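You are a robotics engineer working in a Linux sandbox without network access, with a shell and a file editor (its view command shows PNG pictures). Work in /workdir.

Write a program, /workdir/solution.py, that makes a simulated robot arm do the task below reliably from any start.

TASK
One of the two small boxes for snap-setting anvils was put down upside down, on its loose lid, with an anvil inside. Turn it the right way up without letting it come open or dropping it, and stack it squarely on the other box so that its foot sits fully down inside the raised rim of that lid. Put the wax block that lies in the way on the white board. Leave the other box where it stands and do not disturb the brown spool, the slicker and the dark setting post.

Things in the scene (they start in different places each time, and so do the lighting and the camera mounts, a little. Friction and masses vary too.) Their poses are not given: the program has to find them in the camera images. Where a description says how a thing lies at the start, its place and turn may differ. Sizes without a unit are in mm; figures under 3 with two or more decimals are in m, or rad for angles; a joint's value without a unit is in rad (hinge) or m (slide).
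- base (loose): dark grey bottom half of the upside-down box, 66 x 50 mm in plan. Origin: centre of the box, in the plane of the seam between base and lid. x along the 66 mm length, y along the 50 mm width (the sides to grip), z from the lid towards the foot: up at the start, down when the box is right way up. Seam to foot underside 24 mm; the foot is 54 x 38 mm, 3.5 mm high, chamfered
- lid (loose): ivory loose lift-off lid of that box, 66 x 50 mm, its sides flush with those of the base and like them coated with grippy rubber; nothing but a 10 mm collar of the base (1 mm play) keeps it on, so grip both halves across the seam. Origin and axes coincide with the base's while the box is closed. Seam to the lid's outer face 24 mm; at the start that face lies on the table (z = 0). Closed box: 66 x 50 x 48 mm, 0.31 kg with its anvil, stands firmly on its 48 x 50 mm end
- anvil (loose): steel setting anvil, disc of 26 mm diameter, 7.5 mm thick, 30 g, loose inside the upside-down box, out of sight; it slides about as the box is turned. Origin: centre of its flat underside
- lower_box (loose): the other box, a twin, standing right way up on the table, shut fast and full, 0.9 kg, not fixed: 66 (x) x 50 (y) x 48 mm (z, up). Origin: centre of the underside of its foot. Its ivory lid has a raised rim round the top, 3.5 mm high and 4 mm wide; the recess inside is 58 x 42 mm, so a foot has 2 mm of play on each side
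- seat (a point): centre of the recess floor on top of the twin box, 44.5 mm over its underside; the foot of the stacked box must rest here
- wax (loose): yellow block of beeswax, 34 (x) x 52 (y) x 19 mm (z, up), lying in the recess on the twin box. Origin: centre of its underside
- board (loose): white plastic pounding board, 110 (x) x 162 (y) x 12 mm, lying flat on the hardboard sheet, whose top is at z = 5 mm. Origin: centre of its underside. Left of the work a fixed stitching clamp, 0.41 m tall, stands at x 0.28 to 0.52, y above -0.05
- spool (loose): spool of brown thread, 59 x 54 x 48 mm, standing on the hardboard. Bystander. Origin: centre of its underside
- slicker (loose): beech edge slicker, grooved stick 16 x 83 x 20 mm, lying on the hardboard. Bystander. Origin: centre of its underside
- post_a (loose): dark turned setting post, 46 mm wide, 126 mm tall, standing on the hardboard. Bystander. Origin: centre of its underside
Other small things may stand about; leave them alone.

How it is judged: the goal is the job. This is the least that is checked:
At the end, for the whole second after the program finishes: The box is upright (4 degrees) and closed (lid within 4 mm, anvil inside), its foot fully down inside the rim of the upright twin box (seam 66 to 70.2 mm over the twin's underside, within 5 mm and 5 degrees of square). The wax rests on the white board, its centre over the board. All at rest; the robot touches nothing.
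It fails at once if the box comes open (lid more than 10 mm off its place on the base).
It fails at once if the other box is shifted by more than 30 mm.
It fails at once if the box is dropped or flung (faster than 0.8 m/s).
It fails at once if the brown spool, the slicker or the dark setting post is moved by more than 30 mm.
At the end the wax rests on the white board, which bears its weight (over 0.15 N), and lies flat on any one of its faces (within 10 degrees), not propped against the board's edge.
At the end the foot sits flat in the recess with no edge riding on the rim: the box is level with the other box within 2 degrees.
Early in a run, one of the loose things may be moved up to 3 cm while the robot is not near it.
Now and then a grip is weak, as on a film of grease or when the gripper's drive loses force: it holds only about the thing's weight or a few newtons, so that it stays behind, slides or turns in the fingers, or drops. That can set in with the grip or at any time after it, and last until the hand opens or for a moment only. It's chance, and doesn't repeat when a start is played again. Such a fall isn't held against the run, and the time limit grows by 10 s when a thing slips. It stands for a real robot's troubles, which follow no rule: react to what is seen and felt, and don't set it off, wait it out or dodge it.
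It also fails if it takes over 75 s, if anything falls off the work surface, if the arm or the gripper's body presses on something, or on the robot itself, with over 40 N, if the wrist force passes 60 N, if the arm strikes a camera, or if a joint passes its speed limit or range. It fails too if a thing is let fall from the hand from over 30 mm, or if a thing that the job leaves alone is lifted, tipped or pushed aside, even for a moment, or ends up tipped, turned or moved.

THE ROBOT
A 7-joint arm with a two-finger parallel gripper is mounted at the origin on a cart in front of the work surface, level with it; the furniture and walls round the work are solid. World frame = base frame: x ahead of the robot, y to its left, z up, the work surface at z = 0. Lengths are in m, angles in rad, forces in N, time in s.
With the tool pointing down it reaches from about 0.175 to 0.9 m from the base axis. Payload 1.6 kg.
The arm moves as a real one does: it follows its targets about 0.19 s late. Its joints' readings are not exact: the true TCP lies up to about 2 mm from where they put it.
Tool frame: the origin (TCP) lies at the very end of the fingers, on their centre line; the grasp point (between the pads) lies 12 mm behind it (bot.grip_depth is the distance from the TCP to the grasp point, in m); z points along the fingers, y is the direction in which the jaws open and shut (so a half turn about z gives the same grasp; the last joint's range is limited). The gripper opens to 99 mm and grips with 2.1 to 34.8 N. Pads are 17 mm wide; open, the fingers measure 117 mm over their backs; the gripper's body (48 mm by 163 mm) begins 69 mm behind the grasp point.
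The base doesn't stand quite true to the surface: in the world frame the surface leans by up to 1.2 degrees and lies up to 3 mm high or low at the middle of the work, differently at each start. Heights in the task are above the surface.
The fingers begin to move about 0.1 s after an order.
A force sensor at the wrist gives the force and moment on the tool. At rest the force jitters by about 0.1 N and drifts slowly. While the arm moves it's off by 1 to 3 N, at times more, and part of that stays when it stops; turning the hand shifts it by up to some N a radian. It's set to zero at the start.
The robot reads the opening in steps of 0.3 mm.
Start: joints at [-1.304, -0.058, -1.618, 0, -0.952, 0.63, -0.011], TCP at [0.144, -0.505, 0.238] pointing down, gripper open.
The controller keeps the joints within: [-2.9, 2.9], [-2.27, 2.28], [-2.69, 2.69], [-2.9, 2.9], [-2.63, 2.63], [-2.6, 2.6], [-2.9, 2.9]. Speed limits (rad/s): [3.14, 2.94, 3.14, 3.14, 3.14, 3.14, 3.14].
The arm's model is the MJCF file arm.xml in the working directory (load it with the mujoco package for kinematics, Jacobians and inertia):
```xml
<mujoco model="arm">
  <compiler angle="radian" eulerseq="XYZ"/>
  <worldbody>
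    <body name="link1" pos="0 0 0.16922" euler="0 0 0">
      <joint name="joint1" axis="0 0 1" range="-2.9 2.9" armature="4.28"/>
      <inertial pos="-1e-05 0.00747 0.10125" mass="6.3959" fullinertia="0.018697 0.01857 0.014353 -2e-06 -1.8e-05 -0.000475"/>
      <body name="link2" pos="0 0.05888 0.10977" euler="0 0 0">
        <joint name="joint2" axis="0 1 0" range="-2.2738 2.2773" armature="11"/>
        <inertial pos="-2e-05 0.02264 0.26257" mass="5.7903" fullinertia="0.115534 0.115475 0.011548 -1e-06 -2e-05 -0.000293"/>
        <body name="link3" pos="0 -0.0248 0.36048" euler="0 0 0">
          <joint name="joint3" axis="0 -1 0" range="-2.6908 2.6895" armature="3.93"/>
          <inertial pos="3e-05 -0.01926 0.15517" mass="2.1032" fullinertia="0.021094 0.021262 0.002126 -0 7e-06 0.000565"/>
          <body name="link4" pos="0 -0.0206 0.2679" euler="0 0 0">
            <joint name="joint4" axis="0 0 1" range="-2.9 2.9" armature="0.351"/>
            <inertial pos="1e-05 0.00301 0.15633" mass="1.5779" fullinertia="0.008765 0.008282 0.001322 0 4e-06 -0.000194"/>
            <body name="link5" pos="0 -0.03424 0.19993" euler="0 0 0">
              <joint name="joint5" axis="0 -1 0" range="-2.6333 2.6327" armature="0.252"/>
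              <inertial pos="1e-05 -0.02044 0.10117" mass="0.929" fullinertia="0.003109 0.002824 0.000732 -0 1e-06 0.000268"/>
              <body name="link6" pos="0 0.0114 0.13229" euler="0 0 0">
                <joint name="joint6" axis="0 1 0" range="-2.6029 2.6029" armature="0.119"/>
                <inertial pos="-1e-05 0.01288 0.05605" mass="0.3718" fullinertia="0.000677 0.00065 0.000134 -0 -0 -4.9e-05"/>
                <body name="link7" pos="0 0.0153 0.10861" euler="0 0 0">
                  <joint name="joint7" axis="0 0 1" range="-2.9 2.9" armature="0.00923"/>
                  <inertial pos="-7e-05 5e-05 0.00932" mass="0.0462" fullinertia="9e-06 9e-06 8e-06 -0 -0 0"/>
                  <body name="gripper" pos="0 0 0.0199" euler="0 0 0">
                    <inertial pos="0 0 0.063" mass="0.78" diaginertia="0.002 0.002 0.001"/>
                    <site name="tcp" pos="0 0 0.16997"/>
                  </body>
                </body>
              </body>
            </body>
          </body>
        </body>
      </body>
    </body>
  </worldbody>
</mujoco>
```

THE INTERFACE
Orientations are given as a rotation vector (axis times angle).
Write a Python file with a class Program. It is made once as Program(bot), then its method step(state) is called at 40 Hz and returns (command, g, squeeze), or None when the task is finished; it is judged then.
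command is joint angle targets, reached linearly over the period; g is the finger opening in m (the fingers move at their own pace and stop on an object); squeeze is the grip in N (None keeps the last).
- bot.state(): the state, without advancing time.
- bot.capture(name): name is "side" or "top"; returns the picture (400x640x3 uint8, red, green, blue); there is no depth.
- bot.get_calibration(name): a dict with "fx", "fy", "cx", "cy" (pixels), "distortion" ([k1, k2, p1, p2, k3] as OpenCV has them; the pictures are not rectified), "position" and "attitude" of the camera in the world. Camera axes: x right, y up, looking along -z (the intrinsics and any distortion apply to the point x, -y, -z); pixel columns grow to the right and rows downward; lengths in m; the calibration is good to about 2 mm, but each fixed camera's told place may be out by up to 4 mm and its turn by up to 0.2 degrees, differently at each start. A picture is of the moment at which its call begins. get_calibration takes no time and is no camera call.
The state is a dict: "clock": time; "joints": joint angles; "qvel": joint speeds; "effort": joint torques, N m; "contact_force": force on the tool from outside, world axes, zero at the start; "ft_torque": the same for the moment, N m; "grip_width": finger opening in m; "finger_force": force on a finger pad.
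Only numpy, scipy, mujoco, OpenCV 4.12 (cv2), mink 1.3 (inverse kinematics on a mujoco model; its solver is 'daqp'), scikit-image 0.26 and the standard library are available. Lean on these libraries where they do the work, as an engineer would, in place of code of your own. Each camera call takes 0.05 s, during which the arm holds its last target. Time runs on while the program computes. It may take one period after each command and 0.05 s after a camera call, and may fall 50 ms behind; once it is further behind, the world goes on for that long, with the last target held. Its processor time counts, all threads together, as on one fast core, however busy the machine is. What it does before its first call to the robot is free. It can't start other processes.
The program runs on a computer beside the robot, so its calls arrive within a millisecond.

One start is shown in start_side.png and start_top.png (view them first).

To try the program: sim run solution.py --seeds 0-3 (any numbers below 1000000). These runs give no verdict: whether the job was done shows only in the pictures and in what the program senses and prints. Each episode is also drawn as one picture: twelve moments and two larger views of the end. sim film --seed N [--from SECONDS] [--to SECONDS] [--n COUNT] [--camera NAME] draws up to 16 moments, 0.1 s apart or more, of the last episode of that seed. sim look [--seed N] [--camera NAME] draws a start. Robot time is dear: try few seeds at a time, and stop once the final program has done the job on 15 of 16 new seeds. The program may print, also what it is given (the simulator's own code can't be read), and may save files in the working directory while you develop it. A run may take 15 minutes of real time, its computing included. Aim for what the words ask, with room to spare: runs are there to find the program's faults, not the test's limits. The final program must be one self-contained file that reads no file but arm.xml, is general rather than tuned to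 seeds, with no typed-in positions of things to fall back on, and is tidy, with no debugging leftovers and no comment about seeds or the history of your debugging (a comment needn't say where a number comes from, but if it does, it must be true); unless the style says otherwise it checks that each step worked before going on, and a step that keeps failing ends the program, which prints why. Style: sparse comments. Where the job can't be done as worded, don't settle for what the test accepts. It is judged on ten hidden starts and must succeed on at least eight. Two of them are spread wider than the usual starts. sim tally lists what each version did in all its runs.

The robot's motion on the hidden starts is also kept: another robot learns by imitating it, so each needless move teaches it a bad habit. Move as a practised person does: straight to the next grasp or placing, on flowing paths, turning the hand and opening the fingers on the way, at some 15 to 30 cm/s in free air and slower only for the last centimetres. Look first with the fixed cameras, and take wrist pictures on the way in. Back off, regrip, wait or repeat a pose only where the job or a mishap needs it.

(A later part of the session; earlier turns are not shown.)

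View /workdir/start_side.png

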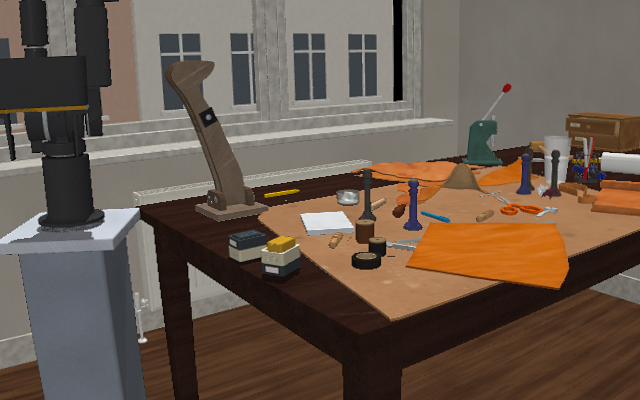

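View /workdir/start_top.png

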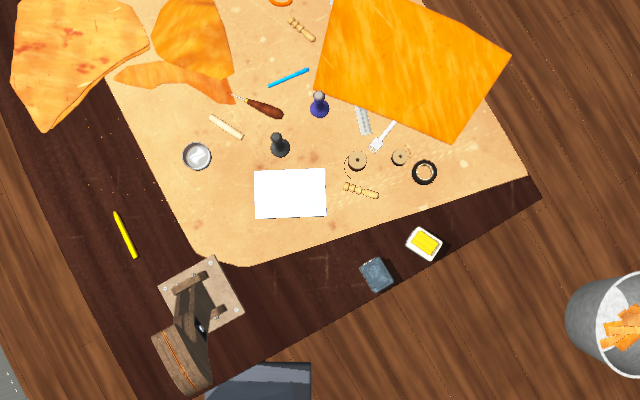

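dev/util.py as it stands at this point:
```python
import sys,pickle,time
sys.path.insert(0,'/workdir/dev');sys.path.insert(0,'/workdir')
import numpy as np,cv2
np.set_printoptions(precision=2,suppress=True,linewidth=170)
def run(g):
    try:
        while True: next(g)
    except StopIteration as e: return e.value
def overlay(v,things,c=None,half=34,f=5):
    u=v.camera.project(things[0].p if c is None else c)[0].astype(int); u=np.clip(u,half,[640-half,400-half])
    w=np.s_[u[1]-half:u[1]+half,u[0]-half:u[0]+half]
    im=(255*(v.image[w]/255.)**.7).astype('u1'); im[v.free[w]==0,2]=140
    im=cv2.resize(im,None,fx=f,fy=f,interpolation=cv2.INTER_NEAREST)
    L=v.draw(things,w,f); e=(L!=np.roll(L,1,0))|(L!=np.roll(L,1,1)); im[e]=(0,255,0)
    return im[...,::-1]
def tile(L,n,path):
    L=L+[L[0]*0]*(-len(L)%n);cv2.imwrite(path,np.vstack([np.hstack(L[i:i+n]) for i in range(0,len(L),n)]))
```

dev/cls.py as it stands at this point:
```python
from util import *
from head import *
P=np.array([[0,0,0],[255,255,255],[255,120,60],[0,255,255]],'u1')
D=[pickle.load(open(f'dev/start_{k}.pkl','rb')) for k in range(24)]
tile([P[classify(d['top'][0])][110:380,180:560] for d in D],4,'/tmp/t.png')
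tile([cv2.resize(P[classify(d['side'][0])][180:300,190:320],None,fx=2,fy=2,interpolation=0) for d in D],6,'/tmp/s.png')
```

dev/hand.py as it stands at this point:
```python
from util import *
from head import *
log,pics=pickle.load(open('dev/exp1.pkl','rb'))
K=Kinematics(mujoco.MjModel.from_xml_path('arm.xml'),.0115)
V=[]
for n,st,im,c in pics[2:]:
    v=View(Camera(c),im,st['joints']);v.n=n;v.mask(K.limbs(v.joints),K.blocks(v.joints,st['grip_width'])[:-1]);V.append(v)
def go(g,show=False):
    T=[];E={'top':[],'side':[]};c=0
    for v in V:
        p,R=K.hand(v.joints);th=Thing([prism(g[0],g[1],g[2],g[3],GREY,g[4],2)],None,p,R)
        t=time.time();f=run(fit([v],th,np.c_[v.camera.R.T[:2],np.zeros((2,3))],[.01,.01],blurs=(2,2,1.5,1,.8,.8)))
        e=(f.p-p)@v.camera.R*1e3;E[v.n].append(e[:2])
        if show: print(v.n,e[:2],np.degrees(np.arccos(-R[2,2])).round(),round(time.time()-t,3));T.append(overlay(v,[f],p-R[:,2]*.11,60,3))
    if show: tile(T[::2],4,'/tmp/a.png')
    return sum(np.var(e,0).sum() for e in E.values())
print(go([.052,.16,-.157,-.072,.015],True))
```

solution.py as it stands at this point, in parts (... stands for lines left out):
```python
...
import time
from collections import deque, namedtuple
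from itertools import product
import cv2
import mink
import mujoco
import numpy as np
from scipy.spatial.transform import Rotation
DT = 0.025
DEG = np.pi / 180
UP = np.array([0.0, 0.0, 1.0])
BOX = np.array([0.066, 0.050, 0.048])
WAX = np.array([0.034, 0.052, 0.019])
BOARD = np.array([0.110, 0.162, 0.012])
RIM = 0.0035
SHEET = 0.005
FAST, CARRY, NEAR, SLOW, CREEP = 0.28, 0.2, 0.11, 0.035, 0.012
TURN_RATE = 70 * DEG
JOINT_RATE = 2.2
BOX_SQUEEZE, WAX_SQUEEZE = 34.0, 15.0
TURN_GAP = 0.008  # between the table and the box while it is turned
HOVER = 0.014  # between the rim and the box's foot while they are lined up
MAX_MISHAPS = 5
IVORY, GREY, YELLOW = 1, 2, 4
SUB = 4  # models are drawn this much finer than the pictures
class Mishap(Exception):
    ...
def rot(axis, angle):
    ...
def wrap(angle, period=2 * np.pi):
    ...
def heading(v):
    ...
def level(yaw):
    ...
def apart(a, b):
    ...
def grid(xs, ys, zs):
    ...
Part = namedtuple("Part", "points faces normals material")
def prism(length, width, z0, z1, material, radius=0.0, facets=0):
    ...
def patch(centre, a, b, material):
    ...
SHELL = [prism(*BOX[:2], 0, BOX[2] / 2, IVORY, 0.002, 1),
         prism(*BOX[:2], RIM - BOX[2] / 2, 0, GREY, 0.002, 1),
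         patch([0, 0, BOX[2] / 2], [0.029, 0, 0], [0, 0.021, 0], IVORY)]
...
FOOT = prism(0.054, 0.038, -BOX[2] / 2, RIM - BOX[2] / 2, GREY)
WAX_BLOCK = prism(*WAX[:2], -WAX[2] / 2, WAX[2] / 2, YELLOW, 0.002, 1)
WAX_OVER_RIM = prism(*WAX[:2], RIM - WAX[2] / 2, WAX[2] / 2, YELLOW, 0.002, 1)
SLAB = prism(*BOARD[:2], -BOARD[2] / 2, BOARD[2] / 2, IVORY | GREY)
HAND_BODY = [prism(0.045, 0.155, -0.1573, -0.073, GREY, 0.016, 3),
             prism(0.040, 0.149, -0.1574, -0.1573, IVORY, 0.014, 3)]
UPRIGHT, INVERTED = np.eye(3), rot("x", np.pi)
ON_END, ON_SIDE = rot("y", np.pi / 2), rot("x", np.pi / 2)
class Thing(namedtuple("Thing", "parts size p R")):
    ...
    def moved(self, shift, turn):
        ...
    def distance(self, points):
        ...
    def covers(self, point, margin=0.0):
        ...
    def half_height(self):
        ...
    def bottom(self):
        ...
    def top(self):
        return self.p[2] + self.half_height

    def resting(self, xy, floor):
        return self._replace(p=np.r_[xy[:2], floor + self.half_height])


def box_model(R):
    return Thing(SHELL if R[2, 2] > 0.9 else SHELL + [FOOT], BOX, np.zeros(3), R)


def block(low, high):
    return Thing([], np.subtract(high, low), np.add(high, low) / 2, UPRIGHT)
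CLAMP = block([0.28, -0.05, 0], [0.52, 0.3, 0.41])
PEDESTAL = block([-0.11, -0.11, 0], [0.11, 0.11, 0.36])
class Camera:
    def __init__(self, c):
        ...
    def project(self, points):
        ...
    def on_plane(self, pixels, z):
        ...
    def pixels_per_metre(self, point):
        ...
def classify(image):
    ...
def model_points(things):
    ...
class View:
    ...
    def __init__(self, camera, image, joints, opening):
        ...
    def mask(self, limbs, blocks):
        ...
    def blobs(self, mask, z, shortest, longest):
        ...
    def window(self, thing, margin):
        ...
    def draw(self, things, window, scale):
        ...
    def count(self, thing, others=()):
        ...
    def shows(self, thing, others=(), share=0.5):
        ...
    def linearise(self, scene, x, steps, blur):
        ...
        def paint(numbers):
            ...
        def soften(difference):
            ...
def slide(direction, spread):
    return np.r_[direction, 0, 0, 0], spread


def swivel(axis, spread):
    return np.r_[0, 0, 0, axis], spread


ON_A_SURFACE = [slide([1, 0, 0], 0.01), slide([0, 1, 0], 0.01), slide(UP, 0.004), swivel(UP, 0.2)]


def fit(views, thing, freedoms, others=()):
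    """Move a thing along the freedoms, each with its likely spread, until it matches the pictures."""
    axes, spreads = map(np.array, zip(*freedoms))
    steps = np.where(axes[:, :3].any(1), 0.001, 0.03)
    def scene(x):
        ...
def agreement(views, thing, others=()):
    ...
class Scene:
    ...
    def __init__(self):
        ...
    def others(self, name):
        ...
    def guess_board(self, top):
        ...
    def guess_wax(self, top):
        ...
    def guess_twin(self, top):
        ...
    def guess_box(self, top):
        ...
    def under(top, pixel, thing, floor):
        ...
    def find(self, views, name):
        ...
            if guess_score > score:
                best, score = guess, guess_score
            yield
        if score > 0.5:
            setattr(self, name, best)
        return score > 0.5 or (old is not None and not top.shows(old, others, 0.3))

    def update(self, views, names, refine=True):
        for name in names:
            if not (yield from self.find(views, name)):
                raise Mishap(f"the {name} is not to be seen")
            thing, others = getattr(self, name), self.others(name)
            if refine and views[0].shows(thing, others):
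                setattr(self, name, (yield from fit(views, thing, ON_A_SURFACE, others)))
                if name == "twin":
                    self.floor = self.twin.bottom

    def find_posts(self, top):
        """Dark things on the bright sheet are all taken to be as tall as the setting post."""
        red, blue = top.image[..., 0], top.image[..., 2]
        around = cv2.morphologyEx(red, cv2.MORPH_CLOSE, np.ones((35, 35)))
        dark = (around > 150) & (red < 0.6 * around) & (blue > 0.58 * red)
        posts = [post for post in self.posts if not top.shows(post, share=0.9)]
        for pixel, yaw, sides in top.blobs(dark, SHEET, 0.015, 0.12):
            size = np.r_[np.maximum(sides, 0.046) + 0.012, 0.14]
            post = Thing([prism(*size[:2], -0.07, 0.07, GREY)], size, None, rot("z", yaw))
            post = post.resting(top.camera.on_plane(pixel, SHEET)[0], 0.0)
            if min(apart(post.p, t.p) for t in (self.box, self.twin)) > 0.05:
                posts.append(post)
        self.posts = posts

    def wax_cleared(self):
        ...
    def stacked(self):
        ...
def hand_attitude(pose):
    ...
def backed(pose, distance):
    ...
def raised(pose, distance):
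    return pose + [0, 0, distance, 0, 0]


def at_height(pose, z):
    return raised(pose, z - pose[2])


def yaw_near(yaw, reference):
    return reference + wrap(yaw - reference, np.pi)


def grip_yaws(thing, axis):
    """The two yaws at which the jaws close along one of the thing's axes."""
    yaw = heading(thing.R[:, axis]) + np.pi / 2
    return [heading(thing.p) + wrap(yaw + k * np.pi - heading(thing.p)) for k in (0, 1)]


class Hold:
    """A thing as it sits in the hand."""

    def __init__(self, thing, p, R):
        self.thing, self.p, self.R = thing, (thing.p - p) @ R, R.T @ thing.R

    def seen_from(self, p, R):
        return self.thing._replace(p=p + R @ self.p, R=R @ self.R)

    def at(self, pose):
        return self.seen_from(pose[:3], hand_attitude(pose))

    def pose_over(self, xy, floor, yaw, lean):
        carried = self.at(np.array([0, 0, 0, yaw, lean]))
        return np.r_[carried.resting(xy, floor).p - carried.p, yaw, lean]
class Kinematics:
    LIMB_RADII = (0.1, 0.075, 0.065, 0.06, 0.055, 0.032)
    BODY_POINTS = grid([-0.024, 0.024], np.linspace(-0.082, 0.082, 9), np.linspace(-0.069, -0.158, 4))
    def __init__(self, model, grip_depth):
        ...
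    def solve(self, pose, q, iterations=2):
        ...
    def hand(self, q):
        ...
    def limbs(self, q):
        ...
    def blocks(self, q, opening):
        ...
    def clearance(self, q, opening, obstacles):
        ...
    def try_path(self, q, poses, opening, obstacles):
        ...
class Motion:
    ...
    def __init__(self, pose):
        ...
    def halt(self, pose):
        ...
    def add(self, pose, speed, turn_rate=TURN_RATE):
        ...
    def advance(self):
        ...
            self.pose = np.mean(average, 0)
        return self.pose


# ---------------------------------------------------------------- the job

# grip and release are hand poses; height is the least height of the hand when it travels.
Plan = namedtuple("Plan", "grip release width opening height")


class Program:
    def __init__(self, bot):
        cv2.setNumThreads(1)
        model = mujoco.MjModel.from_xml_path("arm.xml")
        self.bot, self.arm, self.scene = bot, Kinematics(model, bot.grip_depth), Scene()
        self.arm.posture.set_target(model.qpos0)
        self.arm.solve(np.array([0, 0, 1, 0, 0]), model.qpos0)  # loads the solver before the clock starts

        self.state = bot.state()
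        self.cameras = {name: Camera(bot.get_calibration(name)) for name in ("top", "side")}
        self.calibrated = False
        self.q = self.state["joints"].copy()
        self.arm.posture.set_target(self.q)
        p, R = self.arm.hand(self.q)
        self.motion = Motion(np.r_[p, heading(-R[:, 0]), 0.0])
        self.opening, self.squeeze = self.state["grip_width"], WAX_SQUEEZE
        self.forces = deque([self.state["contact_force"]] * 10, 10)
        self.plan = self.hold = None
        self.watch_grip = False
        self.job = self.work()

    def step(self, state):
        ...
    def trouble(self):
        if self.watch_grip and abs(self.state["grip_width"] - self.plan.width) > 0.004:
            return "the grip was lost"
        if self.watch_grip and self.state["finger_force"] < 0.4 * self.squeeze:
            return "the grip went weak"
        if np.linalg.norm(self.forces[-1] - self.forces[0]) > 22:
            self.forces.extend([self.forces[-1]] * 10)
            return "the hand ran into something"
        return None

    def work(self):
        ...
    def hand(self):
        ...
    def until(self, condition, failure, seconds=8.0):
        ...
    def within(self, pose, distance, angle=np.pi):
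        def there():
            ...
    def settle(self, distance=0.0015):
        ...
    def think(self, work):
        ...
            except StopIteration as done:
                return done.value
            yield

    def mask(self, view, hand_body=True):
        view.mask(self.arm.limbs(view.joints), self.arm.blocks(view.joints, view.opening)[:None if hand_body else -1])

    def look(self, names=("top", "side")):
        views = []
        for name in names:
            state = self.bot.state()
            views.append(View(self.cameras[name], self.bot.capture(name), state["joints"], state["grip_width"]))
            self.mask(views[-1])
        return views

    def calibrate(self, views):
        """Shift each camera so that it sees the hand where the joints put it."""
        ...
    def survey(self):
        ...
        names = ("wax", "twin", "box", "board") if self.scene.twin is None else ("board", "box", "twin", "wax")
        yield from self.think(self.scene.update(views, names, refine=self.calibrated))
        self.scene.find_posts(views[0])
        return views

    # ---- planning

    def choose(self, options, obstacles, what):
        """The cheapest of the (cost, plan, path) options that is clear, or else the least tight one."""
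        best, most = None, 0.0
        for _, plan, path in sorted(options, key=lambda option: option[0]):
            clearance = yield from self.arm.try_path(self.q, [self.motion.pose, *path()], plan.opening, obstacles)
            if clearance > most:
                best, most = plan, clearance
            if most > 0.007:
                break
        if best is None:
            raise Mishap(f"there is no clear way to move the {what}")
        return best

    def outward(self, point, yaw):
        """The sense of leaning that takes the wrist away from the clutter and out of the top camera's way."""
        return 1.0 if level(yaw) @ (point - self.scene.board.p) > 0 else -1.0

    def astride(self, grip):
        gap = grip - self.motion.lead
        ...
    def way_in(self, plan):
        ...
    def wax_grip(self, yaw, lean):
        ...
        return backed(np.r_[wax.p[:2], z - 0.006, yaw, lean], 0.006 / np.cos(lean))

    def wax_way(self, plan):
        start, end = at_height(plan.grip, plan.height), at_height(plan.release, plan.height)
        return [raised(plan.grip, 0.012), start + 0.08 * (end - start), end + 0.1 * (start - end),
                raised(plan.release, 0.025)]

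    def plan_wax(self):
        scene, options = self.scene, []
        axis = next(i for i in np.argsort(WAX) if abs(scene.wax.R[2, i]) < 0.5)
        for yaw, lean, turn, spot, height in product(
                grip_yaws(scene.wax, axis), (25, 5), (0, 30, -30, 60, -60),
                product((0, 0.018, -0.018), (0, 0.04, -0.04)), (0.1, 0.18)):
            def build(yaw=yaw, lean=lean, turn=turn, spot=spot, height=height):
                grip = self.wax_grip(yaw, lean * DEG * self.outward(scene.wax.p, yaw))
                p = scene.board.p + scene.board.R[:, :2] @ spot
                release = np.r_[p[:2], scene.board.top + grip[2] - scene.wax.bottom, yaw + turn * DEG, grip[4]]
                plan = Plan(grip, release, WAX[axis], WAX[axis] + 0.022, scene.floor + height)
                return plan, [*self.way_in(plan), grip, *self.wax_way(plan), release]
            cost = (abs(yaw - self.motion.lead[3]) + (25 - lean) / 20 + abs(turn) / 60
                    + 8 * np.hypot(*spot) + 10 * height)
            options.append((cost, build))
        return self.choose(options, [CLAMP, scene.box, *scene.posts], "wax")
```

```bash
cd /workdir; python - <<'E'
s=open('solution.py').read()
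s=s[:s.index("    def plan_wax(self):")]
old=s[s.index("    def choose(self"):s.index("    def outward(")]
s=s.replace(old,'''    def choose(self, options, build, obstacles, what):
        """The plan of the cheapest (cost, *choices) option that is clear, or else the least tight one."""
        best, most = None, 0.0
        for _, *choices in sorted(options)[:150]:
            plan, path = build(*choices)
            clearance = yield from self.arm.try_path(self.q, [self.motion.pose, *path], plan.opening, obstacles)
            if clearance > most:
                best, most = plan, clearance
            if most > 0.007:
                break
        if best is None:
            raise Mishap(f"there is no clear way to move the {what}")
        self.plan = best

''')
s=s.replace('''    def look(self, names=("top", "side")):
        views = []
''','''    def look(self, names=("top", "side")):
        views = []
''').replace('''            self.mask(views[-1])
        return views
''','''            self.mask(views[-1])
        if self.hold:
            setattr(self.scene, self.plan.name, self.hold.seen_from(*self.arm.hand(views[-1].joints)))
        return views
''').replace('"grip release width opening height"','"name grip release width opening height"')
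old=s[s.index("    def update(self, views"):s.index("    def find_posts")]
s=s.replace(old,'''    def update(self, views, names, refine=True):
        for name in names:
            if not (yield from self.find(views, name)):
                raise Mishap(f"the {name} is not to be seen")
        for name in names if refine else ():
            thing, others, freedoms = getattr(self, name), self.others(name), ON_A_SURFACE
            if name == "wax" and thing.parts[0] is WAX_OVER_RIM:
                thing, freedoms = thing.resting(thing.p, self.twin.top - RIM), freedoms[:-1]
            if views[0].shows(thing, others):
                setattr(self, name, (yield from fit(views, thing, freedoms, others)))
            self.floor = self.twin.bottom

    def sure_of(self, views, name):
        thing, others = getattr(self, name), self.others(name)
        return views[0].shows(thing, others, 0.6) and agreement(views, thing, others) > 0.7

''').replace("slide(UP, 0.004), swivel(UP, 0.2)]","swivel(UP, 0.2), slide(UP, 0.004)]")
s=s.replace('''def box_model(R):''','''def squared(R):
    """The nearest attitude in which a block rests on a face."""
    axis = np.argmax(np.abs(R[2]))
    return Rotation.align_vectors(UP, R[:, axis] * np.sign(R[2, axis]))[0].as_matrix() @ R


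def box_model(R):''')
s=s.replace('''    def __init__(self, thing, p, R):
        self.thing, self.p, self.R = thing, (thing.p - p) @ R, R.T @ thing.R

    def seen_from(self, p, R):
        return self.thing._replace(p=p + R @ self.p, R=R @ self.R)
''','''    def __init__(self, thing, p, R):
        self.size, self.p, self.R = thing.size, (thing.p - p) @ R, R.T @ thing.R

    def seen_from(self, p, R):
        model = box_model(R @ self.R) if self.size is BOX else Thing([WAX_BLOCK], WAX, None, R @ self.R)
        return model._replace(p=p + R @ self.p)
''')
s+='''    def wax_plan(self, axis, yaw, lean, turn, spot, height):
        scene = self.scene
        grip = self.wax_grip(yaw, lean)
        p = scene.board.p + scene.board.R[:, :2] @ spot
        release = np.r_[p[:2], scene.board.top + grip[2] - scene.wax.bottom, yaw + turn, lean]
        plan = Plan("wax", grip, release, WAX[axis], WAX[axis] + 0.022, scene.floor + height)
        return plan, [*self.way_in(plan), grip, *self.wax_way(plan), release]

    def plan_wax(self):
        scene, options = self.scene, []
        axis = next(i for i in np.argsort(WAX) if abs(scene.wax.R[2, i]) < 0.5)
        for yaw, lean, turn, spot, height in product(
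                grip_yaws(scene.wax, axis), (25 * DEG, 5 * DEG), np.array([0, 35, -35, 70, -70]) * DEG,
                [(0, 0), (0.018, 0.04), (0.018, -0.04), (-0.018, 0.04), (-0.018, -0.04)], (0.1, 0.18)):
            cost = 0.5 * abs(yaw - self.motion.lead[3]) - 4 * lean + abs(turn) + 8 * np.hypot(*spot) + 15 * height
            options.append((cost, axis, yaw, lean * self.outward(scene.wax.p, yaw), turn, spot, height))
        return self.choose(options, self.wax_plan, [CLAMP, scene.box, *scene.posts], "wax")

    @staticmethod
    def turn_way(hold, box, start, end):
        """Waypoints that turn the box about its centre, just clear of the table."""
        return [hold.pose_over(box.p, box.bottom + TURN_GAP, *angles) for angles in np.linspace(start[3:], end[3:], 7)]

    def stack_way(self, hold, box, start, end):
        """Waypoints from the table, through the rest of the turn, to just above the twin."""
        twin = self.scene.twin
        hover = hold.pose_over(twin.p, twin.top + HOVER, *end[3:])
        if twin.covers(box.p):
            return [raised(start, TURN_GAP), hover]
        low = self.turn_way(hold, box, start, np.r_[start[:4], end[4]])[:5 if abs(end[4] - start[4]) > 0.1 else 1]
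        high = hold.pose_over(box.p + 0.08 * (twin.p - box.p), twin.top + HOVER + 0.008, start[3], end[4])
        return [*low, high, raised(hover + 0.06 * (high - hover), 0.008), hover]

    def box_plan(self, axis, yaw, lean, turn, end_yaw, final_yaw, opening):
        box, twin = self.scene.box, self.scene.twin
        grip = np.r_[box.p, yaw, lean - turn]
        hold = Hold(box, box.p, hand_attitude(grip))
        plan = Plan("box", grip, hold.pose_over(box.p, box.bottom, end_yaw, lean), BOX[axis], BOX[axis] + opening,
                    self.scene.floor + 0.105)
        path = [*self.way_in(plan), grip]
        if box.R[2, 2] < -0.9:
            box, grip = hold.at(plan.release), np.r_[plan.release[:4], lean - turn]
            path += [*self.turn_way(hold, self.scene.box, plan.grip, plan.release)[3::3], plan.release, grip]
            hold = Hold(box, box.p, hand_attitude(grip))
        seat = hold.pose_over(twin.p, twin.top - RIM, final_yaw, lean)
        if self.scene.box.R[2, 2] > -0.9:
            plan = plan._replace(release=seat)
        return plan, [*path, *self.stack_way(hold, box, grip, seat)[2::2], raised(seat, 0.002)]

    def plan_box(self):
        box, twin, options = self.scene.box, self.scene.twin, []
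        axis = 0 if abs(box.R[2, 1]) > 0.7 else 1
        upright, inverted = box.R[2, 2] > 0.9, box.R[2, 2] < -0.9
        for yaw, sense, lean, swerve, final_yaw, opening in product(
                grip_yaws(box, axis), (1, -1), (50, 42, 58), (0, 25, -25, 50, -50) if inverted else (0,),
                grip_yaws(twin, axis), (0.02, 0.012)):
            if not (upright or inverted) and sense * level(yaw) @ box.R[:, 2] > 0:
                continue
            end_yaw = yaw + swerve * DEG
            cost = (0.5 * abs(yaw - self.motion.lead[3]) + abs(swerve) / 50 + abs(final_yaw - end_yaw)
                    + abs(lean - 50) / 20 - 25 * opening - sense * self.outward(twin.p, final_yaw))
            turn = 0.0 if upright else sense * np.pi / 2
            options.append((cost, axis, yaw, sense * lean * DEG, turn, end_yaw, final_yaw, opening))
        beside = [] if twin.covers(box.p) else [twin]
        return self.choose(options, self.box_plan, [CLAMP, *beside, *self.scene.posts], "box")

    # ---- handling

    def reach(self, name, planner, companions):
        """Plan, close in while looking again, and plan anew if the thing has been moved meanwhile."""
        for _ in range(3):
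            yield from self.think(planner())
            plan, expected = self.plan, getattr(self.scene, name)
            way = self.way_in(plan)
            for pose in way[:-1]:
                self.motion.add(pose, FAST, 1.4 * TURN_RATE)
            self.motion.add(way[-1], NEAR)
            self.opening = plan.opening
            if len(way) > 1:
                yield from self.within(way[-1], 0.07, 12 * DEG)
            views = self.look()
            if not self.calibrated:
                yield from self.think(self.calibrate(views))
            yield from self.think(self.scene.update(views, (*companions, name)))
            thing = getattr(self.scene, name)
            turned = Rotation.from_matrix(thing.R @ expected.R.T)
            spin = wrap(turned.as_rotvec()[2], np.pi)
            if apart(thing.p, expected.p) < 0.014 and abs(spin) < 12 * DEG and np.allclose(
                    np.abs(thing.R[2]), np.abs(expected.R[2]), atol=0.2) and thing.R[:, 2] @ expected.R[:, 2] > 0.9:
                return spin
            self.scene.find_posts(views[0])
        raise Mishap(f"the {name} does not stay put")

    def grip(self, pose, squeeze):
        plan = self.plan = self.plan._replace(grip=pose)
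        if not self.astride(pose):
            self.motion.add(backed(pose, 0.028), NEAR)
        self.motion.add(pose, 0.8 * NEAR)
        yield from self.settle(0.0025)
        unloaded = np.mean(self.forces, 0)[2]
        self.opening, self.squeeze = plan.width - 0.015, squeeze
        yield from self.until(lambda: self.state["finger_force"] > 0.8 * squeeze,
                              f"the fingers got no firm grip on the {plan.name}", 0.8)
        if abs(self.state["grip_width"] - plan.width) > 0.003:
            raise Mishap(f"the fingers closed on something other than the {plan.name}'s sides")

        # Closing jaws centre the thing and turn it square.
        thing, R = getattr(self.scene, plan.name), hand_attitude(pose)
        side = thing.R[:, np.argmax(np.abs(R[:, 1] @ thing.R))]
        twist = wrap(heading(R[:, 1]) - heading(side), np.pi)
        self.hold = Hold(thing.moved(R[:, 1] * (R[:, 1] @ (pose[:3] - thing.p)), twist * UP), pose[:3], R)
        self.watch_grip = True
        return unloaded

    def touch_down(self, pose, margin):
        """Lower until the support is felt. Returns the height of that moment over the expected one."""
        if self.motion.lead[2] > pose[2] + margin or self.motion.waypoints:
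            self.motion.add(raised(pose, margin), SLOW)
        self.motion.add(raised(pose, -margin - 0.002), CREEP)
        yield from self.within(pose, 0.03, 4 * DEG)

        def pressed():
            history = np.array(self.forces)[:, 2]
            return history[-1] - history[:5].mean() > 2.5 and history[-2] - history[:5].mean() > 1.2

        yield from self.until(lambda: pressed() or self.hand()[0][2] < pose[2] - margin - 0.001,
                              "the arm did not come down")
        self.watch_grip = False
        height = self.hand()[0][2]
        self.motion.halt(at_height(self.motion.pose, height))
        return height - pose[2]

    def let_go(self):
        plan = self.plan
        if self.hold:
            thing = self.hold.seen_from(*self.hand())
            setattr(self.scene, plan.name, thing._replace(R=squared(thing.R)))
        self.hold, self.watch_grip, self.opening = None, False, plan.opening
        yield from self.until(lambda: self.state["grip_width"] > min(plan.width + 0.008, plan.opening - 0.002),
                              "the fingers did not open", 1.5)

    def clear_wax(self):
        scene = self.scene
        spin = yield from self.reach("wax", self.plan_wax, ["twin"])
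        yaw, lean = self.plan.grip[3:]
        yield from self.grip(self.wax_grip(yaw + spin, lean), WAX_SQUEEZE)

        way = self.wax_way(self.plan)
        for pose, speed in zip(way, (0.7 * NEAR, CARRY, FAST, NEAR)):
            self.motion.add(pose, speed)
        yield from self.within(way[-1], 0.07)
        views, expected = self.look(), scene.board
        yield from self.think(scene.update(views, ["board"]))
        spot = self.plan.release[:3]
        if not scene.board.covers(spot, 0.028):
            spot = spot + scene.board.p - expected.p
        release = self.hold.pose_over(spot, scene.board.top, *self.plan.release[3:])
        self.motion.add(raised(release, 0.012), 0.7 * NEAR)
        yield from self.think(scene.update(views, ["twin", "box"]))
        yield from self.touch_down(release, 0.004)
        yield from self.let_go()

        self.motion.add(backed(self.motion.lead, 0.025), NEAR)
        views = self.look()
        yield from self.think(scene.update(views, ["wax"], refine=False))
        scene.find_posts(views[0])

    def lift_box(self, lifted, unloaded):
        """Lift a little and check, by weight and by sight, that the box comes along."""
        self.motion.add(raised(lifted, 0.002), SLOW)
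        yield from self.within(lifted, 0.002)
        weight = unloaded - np.mean(list(self.forces)[-4:], 0)[2]
        views = self.look(["side"])
        expected = self.scene.box
        seen = yield from self.think(fit(views, expected, [slide(UP, 0.003)], self.scene.others("box")))
        if weight < 1.5 or seen.p[2] < expected.p[2] - 0.0035:
            raise Mishap("the box stayed behind")

    def move_box(self):
        scene = self.scene
        spin = yield from self.reach("box", self.plan_box, [] if self.astride_box() else ["twin"])
        box, (yaw, lean) = scene.box, self.plan.grip[3:]
        unloaded = yield from self.grip(np.r_[box.p, yaw + spin, lean], BOX_SQUEEZE)
        grip, release = self.plan.grip, self.plan.release
        self.station = box = self.hold.at(grip)

        inverted = box.R[2, 2] < -0.9
        way = (self.turn_way if inverted else self.stack_way)(self.hold, box, grip, release)
        yield from self.lift_box(way[0], unloaded)
        for pose in way[1:]:
            self.motion.add(pose, CARRY)
        if inverted:
            yield from self.touch_down(self.hold.pose_over(box.p, box.bottom, *release[3:]), 0.003)
            yield from self.let_go()
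        else:
            yield from self.seat()
            yield from self.let_go()
            yield from self.inspect()

    def astride_box(self):
        return np.linalg.norm(self.scene.box.p - self.motion.lead[:3]) < 0.025

    def line_up(self):
        """See how the box sits in the hand and return the pose that puts it into the recess."""
        scene, twin = self.scene, self.scene.twin
        for _ in range(3):
            yield from self.settle(0.002)
            views = self.look()
            yaw, lean = self.motion.lead[3:]
            p, R = self.arm.hand(views[-1].joints)
            freedoms = [slide(level(yaw), 0.004), slide(R[:, 1], 0.002), slide(UP, 0.002), swivel(R[:, 1], 0.05)]
            box = yield from self.think(fit(views, scene.box, freedoms, [twin]))
            if agreement(views, box, [twin]) < 0.65:
                raise Mishap("the box has shifted in the hand")
            pitch = np.arcsin(box.R[:, 2] @ level(yaw))
            yaw += wrap(heading(twin.R[:, 0]) - heading(box.R[:, 0]), np.pi)
            if abs(pitch) < 3.5 * DEG:
                self.hold = Hold(box._replace(R=squared(box.R)), p, R)
                return self.hold.pose_over(twin.p, twin.top - RIM, yaw, lean)
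            if abs(lean - pitch) > 68 * DEG:
                break
            self.hold = Hold(box, p, R)
            self.motion.add(self.hold.pose_over(twin.p, twin.top + HOVER, yaw, lean - pitch), SLOW)
        raise Mishap("the box has turned in the hand")

    def seat(self):
        for last_try in (False, True):
            seat = yield from self.line_up()
            self.motion.add(raised(seat, RIM + 0.006), 2 * SLOW)
            if (yield from self.touch_down(seat, RIM)) < 0.0022 or last_try:
                return
            print("The foot met the rim; lining up again.")
            self.watch_grip = True
            self.motion.add(raised(self.motion.lead, HOVER), 2 * SLOW)

    def inspect(self):
        scene = self.scene
        clear = backed(self.motion.lead, 0.055)
        away = raised(backed(clear, 0.03), 0.05)
        self.motion.add(clear, 1.4 * NEAR)
        self.motion.add(away, CARRY)
        yield from self.within(away, 0.02)
        views = self.look()
        yield from self.think(scene.update(views, ["board", "box", "wax"], refine=False))
        if scene.twin.covers(scene.box.p):
            nudged = [slide(axis, 0.001) for axis in np.eye(3)]
            scene.twin = yield from self.think(fit(views, scene.twin, nudged, [scene.box]))
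            rocked = [swivel(axis, 0.05) for axis in np.eye(3)[:2]]
            scene.box = yield from self.think(fit(views, scene.box, ON_A_SURFACE + rocked, [scene.twin]))
        if not scene.stacked():
            scene.box = scene.box._replace(R=squared(scene.box.R))
            raise Mishap("the box does not sit fully down in the rim")

    # ---- mishaps

    def put_back(self):
        """Set down what is still between the fingers, on the nearest free spot, without dropping it."""
        scene, hold, pose = self.scene, self.hold, self.motion.lead
        thing = hold.at(pose)
        if self.plan.name == "wax":
            over_board = scene.board.covers(thing.p, 0.02)
            end = self.plan.release if over_board else self.plan.grip
            if apart(end, pose) > 0.01 and not over_board:
                self.motion.add(at_height(end, pose[2]), CARRY)
            end = np.r_[pose[:2], end[2], pose[3:]] if over_board else end
        else:
            lean = pose[4] + np.arcsin(Rotation.from_matrix(squared(thing.R) @ thing.R.T).as_rotvec()
                                       @ level(pose[3] + np.pi / 2))
            gap = apart(thing.p, scene.twin.p)
            spot = self.station.p if gap < 0.1 else thing.p
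            if gap < 0.1 and apart(spot, thing.p) > 0.01:
                self.motion.add(np.r_[spot[:2], pose[2:]], CARRY)
            end = hold.pose_over(spot, self.station.bottom, pose[3], lean)
        if pose[2] > end[2] + 0.012 or abs(pose[4] - end[4]) > 3 * DEG:
            self.motion.add(raised(end, 0.008), NEAR)
        yield from self.touch_down(end, 0.003)

    def recover(self):
        """Free the hand, then back away until the thing it was handling is in plain view."""
        if self.plan is None:
            yield from self.survey()
            return
        name = self.plan.name
        if self.hold and abs(self.state["grip_width"] - self.plan.width) < 0.004:
            self.watch_grip = "width"
            yield from self.put_back()
        yield from self.let_go()
        for _ in range(4):
            yield from self.settle(0.003)
            yield from self.rest(0.3)
            try:
                views = yield from self.survey()
                if self.scene.sure_of(views, name):
                    return
            except Mishap as mishap:
                print(f"Backing away, as {mishap}.")
            pose = self.motion.lead
            if pose[2] < self.scene.floor + 0.11:
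                pose = backed(pose, 0.05)
                self.motion.add(pose, NEAR)
                pose = at_height(pose, self.scene.floor + 0.15)
                self.motion.add(pose, CARRY)
            way = self.home[:2] - pose[:2]
            self.motion.add(np.r_[pose[:2] + way * min(1, 0.13 / np.hypot(*way + 1e-9)), pose[2:4], 0], CARRY)
        raise Mishap(f"the {name} cannot be found again")

    def rest(self, seconds):
        end = self.state["clock"] + seconds
        while self.state["clock"] < end:
            yield
'''
s=s.replace('''        self.motion = Motion(np.r_[p, heading(-R[:, 0]), 0.0])''','''        self.home = np.r_[p, heading(-R[:, 0]), 0.0]
        self.motion = Motion(self.home)''').replace("self.plan = self.hold = None","self.plan = self.hold = self.station = None")
s=s.replace("if self.watch_grip and self.state[\"finger_force\"]","if self.watch_grip is True and self.state[\"finger_force\"]")
s=s.replace('''def yaw_near(yaw, reference):
    return reference + wrap(yaw - reference, np.pi)


''','')
open('solution.py','w').write(s)
E
cat > dev/off.py <<'E'
from util import *
import solution as S
from solution import *
import glob
class Bot:
    grip_depth=.0115
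    def __init__(s,d):s.d=d
    def state(s):return s.d['state']
    def capture(s,n):return s.d[n][0]
    def get_calibration(s,n):return s.d[n][1]
T=[];T2=[]
def deg(p):return np.r_[p[:3]*1e3,p[3:]/DEG].round()
for k in range(len(glob.glob('dev/start_*pkl'))):
    P=Program(Bot(pickle.load(open(f'dev/start_{k}.pkl','rb'))));sc=P.scene
    t=time.process_time();V=run(P.survey());t1=time.process_time()-t
    a0=[round(agreement(V,getattr(sc,n),sc.others(n)),2) for n in('wax','twin','box','board')]
    t=time.process_time();run(P.plan_wax());t2=time.process_time()-t;pw=P.plan
    for p in np.linspace(P.home,pw.release,20):P.q=P.arm.solve(p,P.q)
    P.motion.halt(backed(pw.release,.025))
    t=time.process_time();run(P.plan_box());t3=time.process_time()-t;pb=P.plan
    t=time.process_time();run(sc.update(V,['twin','wax','box','board']));t4=time.process_time()-t
    a=[round(agreement(V,getattr(sc,n),sc.others(n)),2) for n in('wax','twin','box','board')]
    print(k,np.array([t1,t2,t3,t4]),np.array(a0),np.array(a),'z',np.array([sc.twin.bottom,sc.box.bottom,sc.board.bottom-.005])*1e3,len(sc.posts),'\n   ',deg(pw.grip),deg(pw.release),round(pw.height,2),deg(pb.grip),deg(pb.release),pb.opening)
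    if k in(3,5,10,20):
        for v in V: T+=[overlay(v,[getattr(sc,n)]+sc.others(n),half=28,f=7) for n in('twin','box')]
tile(T,4,'/tmp/a.png')
E
python dev/off.py
```

View /tmp/a.png

```text
0 [0.06 0.01 0.58 0.16] [0.8  0.83 0.89 0.95] [0.8  0.83 0.92 0.97] z [0.   2.1  5.52] 5 
    [ 554. -455.   65. -102.   25.] [ 653.    4.   38. -102.   25.] 0.1 [ 452. -273.   24.   49.  -40.] [ 452. -273.   33.   -1.   50.] 0.07
1 [0.02 0.03 0.04 0.14] [0.8  0.78 0.84 0.95] [0.8  0.78 0.88 0.96] z [ 0.   -1.02 -0.39] 5 
    [ 467. -241.   65. -130.   25.] [ 632.  -83.   38. -130.   25.] 0.1 [ 529. -429.   24. -107.  -32.] [ 529. -429.   33. -107.   58.] 0.07
2 [0.02 0.01 0.02 0.19] [0.68 0.64 0.72 0.94] [0.68 0.64 0.9  0.97] z [ 0.   -8.06 -4.99] 4 
    [ 437. -226.   65. -147.   25.] [ 684. -124.   38. -147.   25.] 0.1 [ 524. -437.   24. -120.  -40.] [ 524. -437.   33. -120.   50.] 0.07
3 [0.03 0.01 1.12 0.14] [0.81 0.79 0.9  0.96] [0.81 0.79 0.9  0.97] z [ 0.   -0.99  3.28] 6 
    [ 543. -423.   65. -137.   25.] [ 638. -159.   38. -137.   25.] 0.1 [ 500. -339.   24.   20.  -40.] [ 500. -339.   33.   20.   50.] 0.07
4 [0.02 0.01 0.02 0.11] [0.79 0.84 0.81 0.96] [0.79 0.84 0.87 0.97] z [ 0.   -2.34  3.88] 6 
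    [ 495. -219.   65. -147.   25.] [ 670. -108.   38. -147.   25.] 0.1 [ 521. -435.   24. -130.  -40.] [ 521. -435.   33. -130.   50.] 0.07
5 [0.02 0.21 0.53 0.16] [0.76 0.74 0.83 0.97] [0.83 0.69 0.85 0.98] z [0.   4.86 3.03] 6 
    [ 509. -378.   65. -145.   25.] [ 621.  -82.   38. -110.   25.] 0.1 [ 489. -267.   24. -152.   40.] [ 489. -267.   33. -177.  -50.] 0.07
Traceback (most recent call last):
  File "/workdir/dev/off.py", line 20, in <module>
    t=time.process_time();run(P.plan_box());t3=time.process_time()-t;pb=P.plan
                          ~~~^^^^^^^^^^^^^^
  File "/workdir/dev/util.py", line 7, in run
    while True: next(g)
                ~~~~^^^
  File "/workdir/solution.py", line 750, in choose
    raise Mishap(f"there is no clear way to move the {what}")
solution.Mishap: there is no clear way to move the box
```

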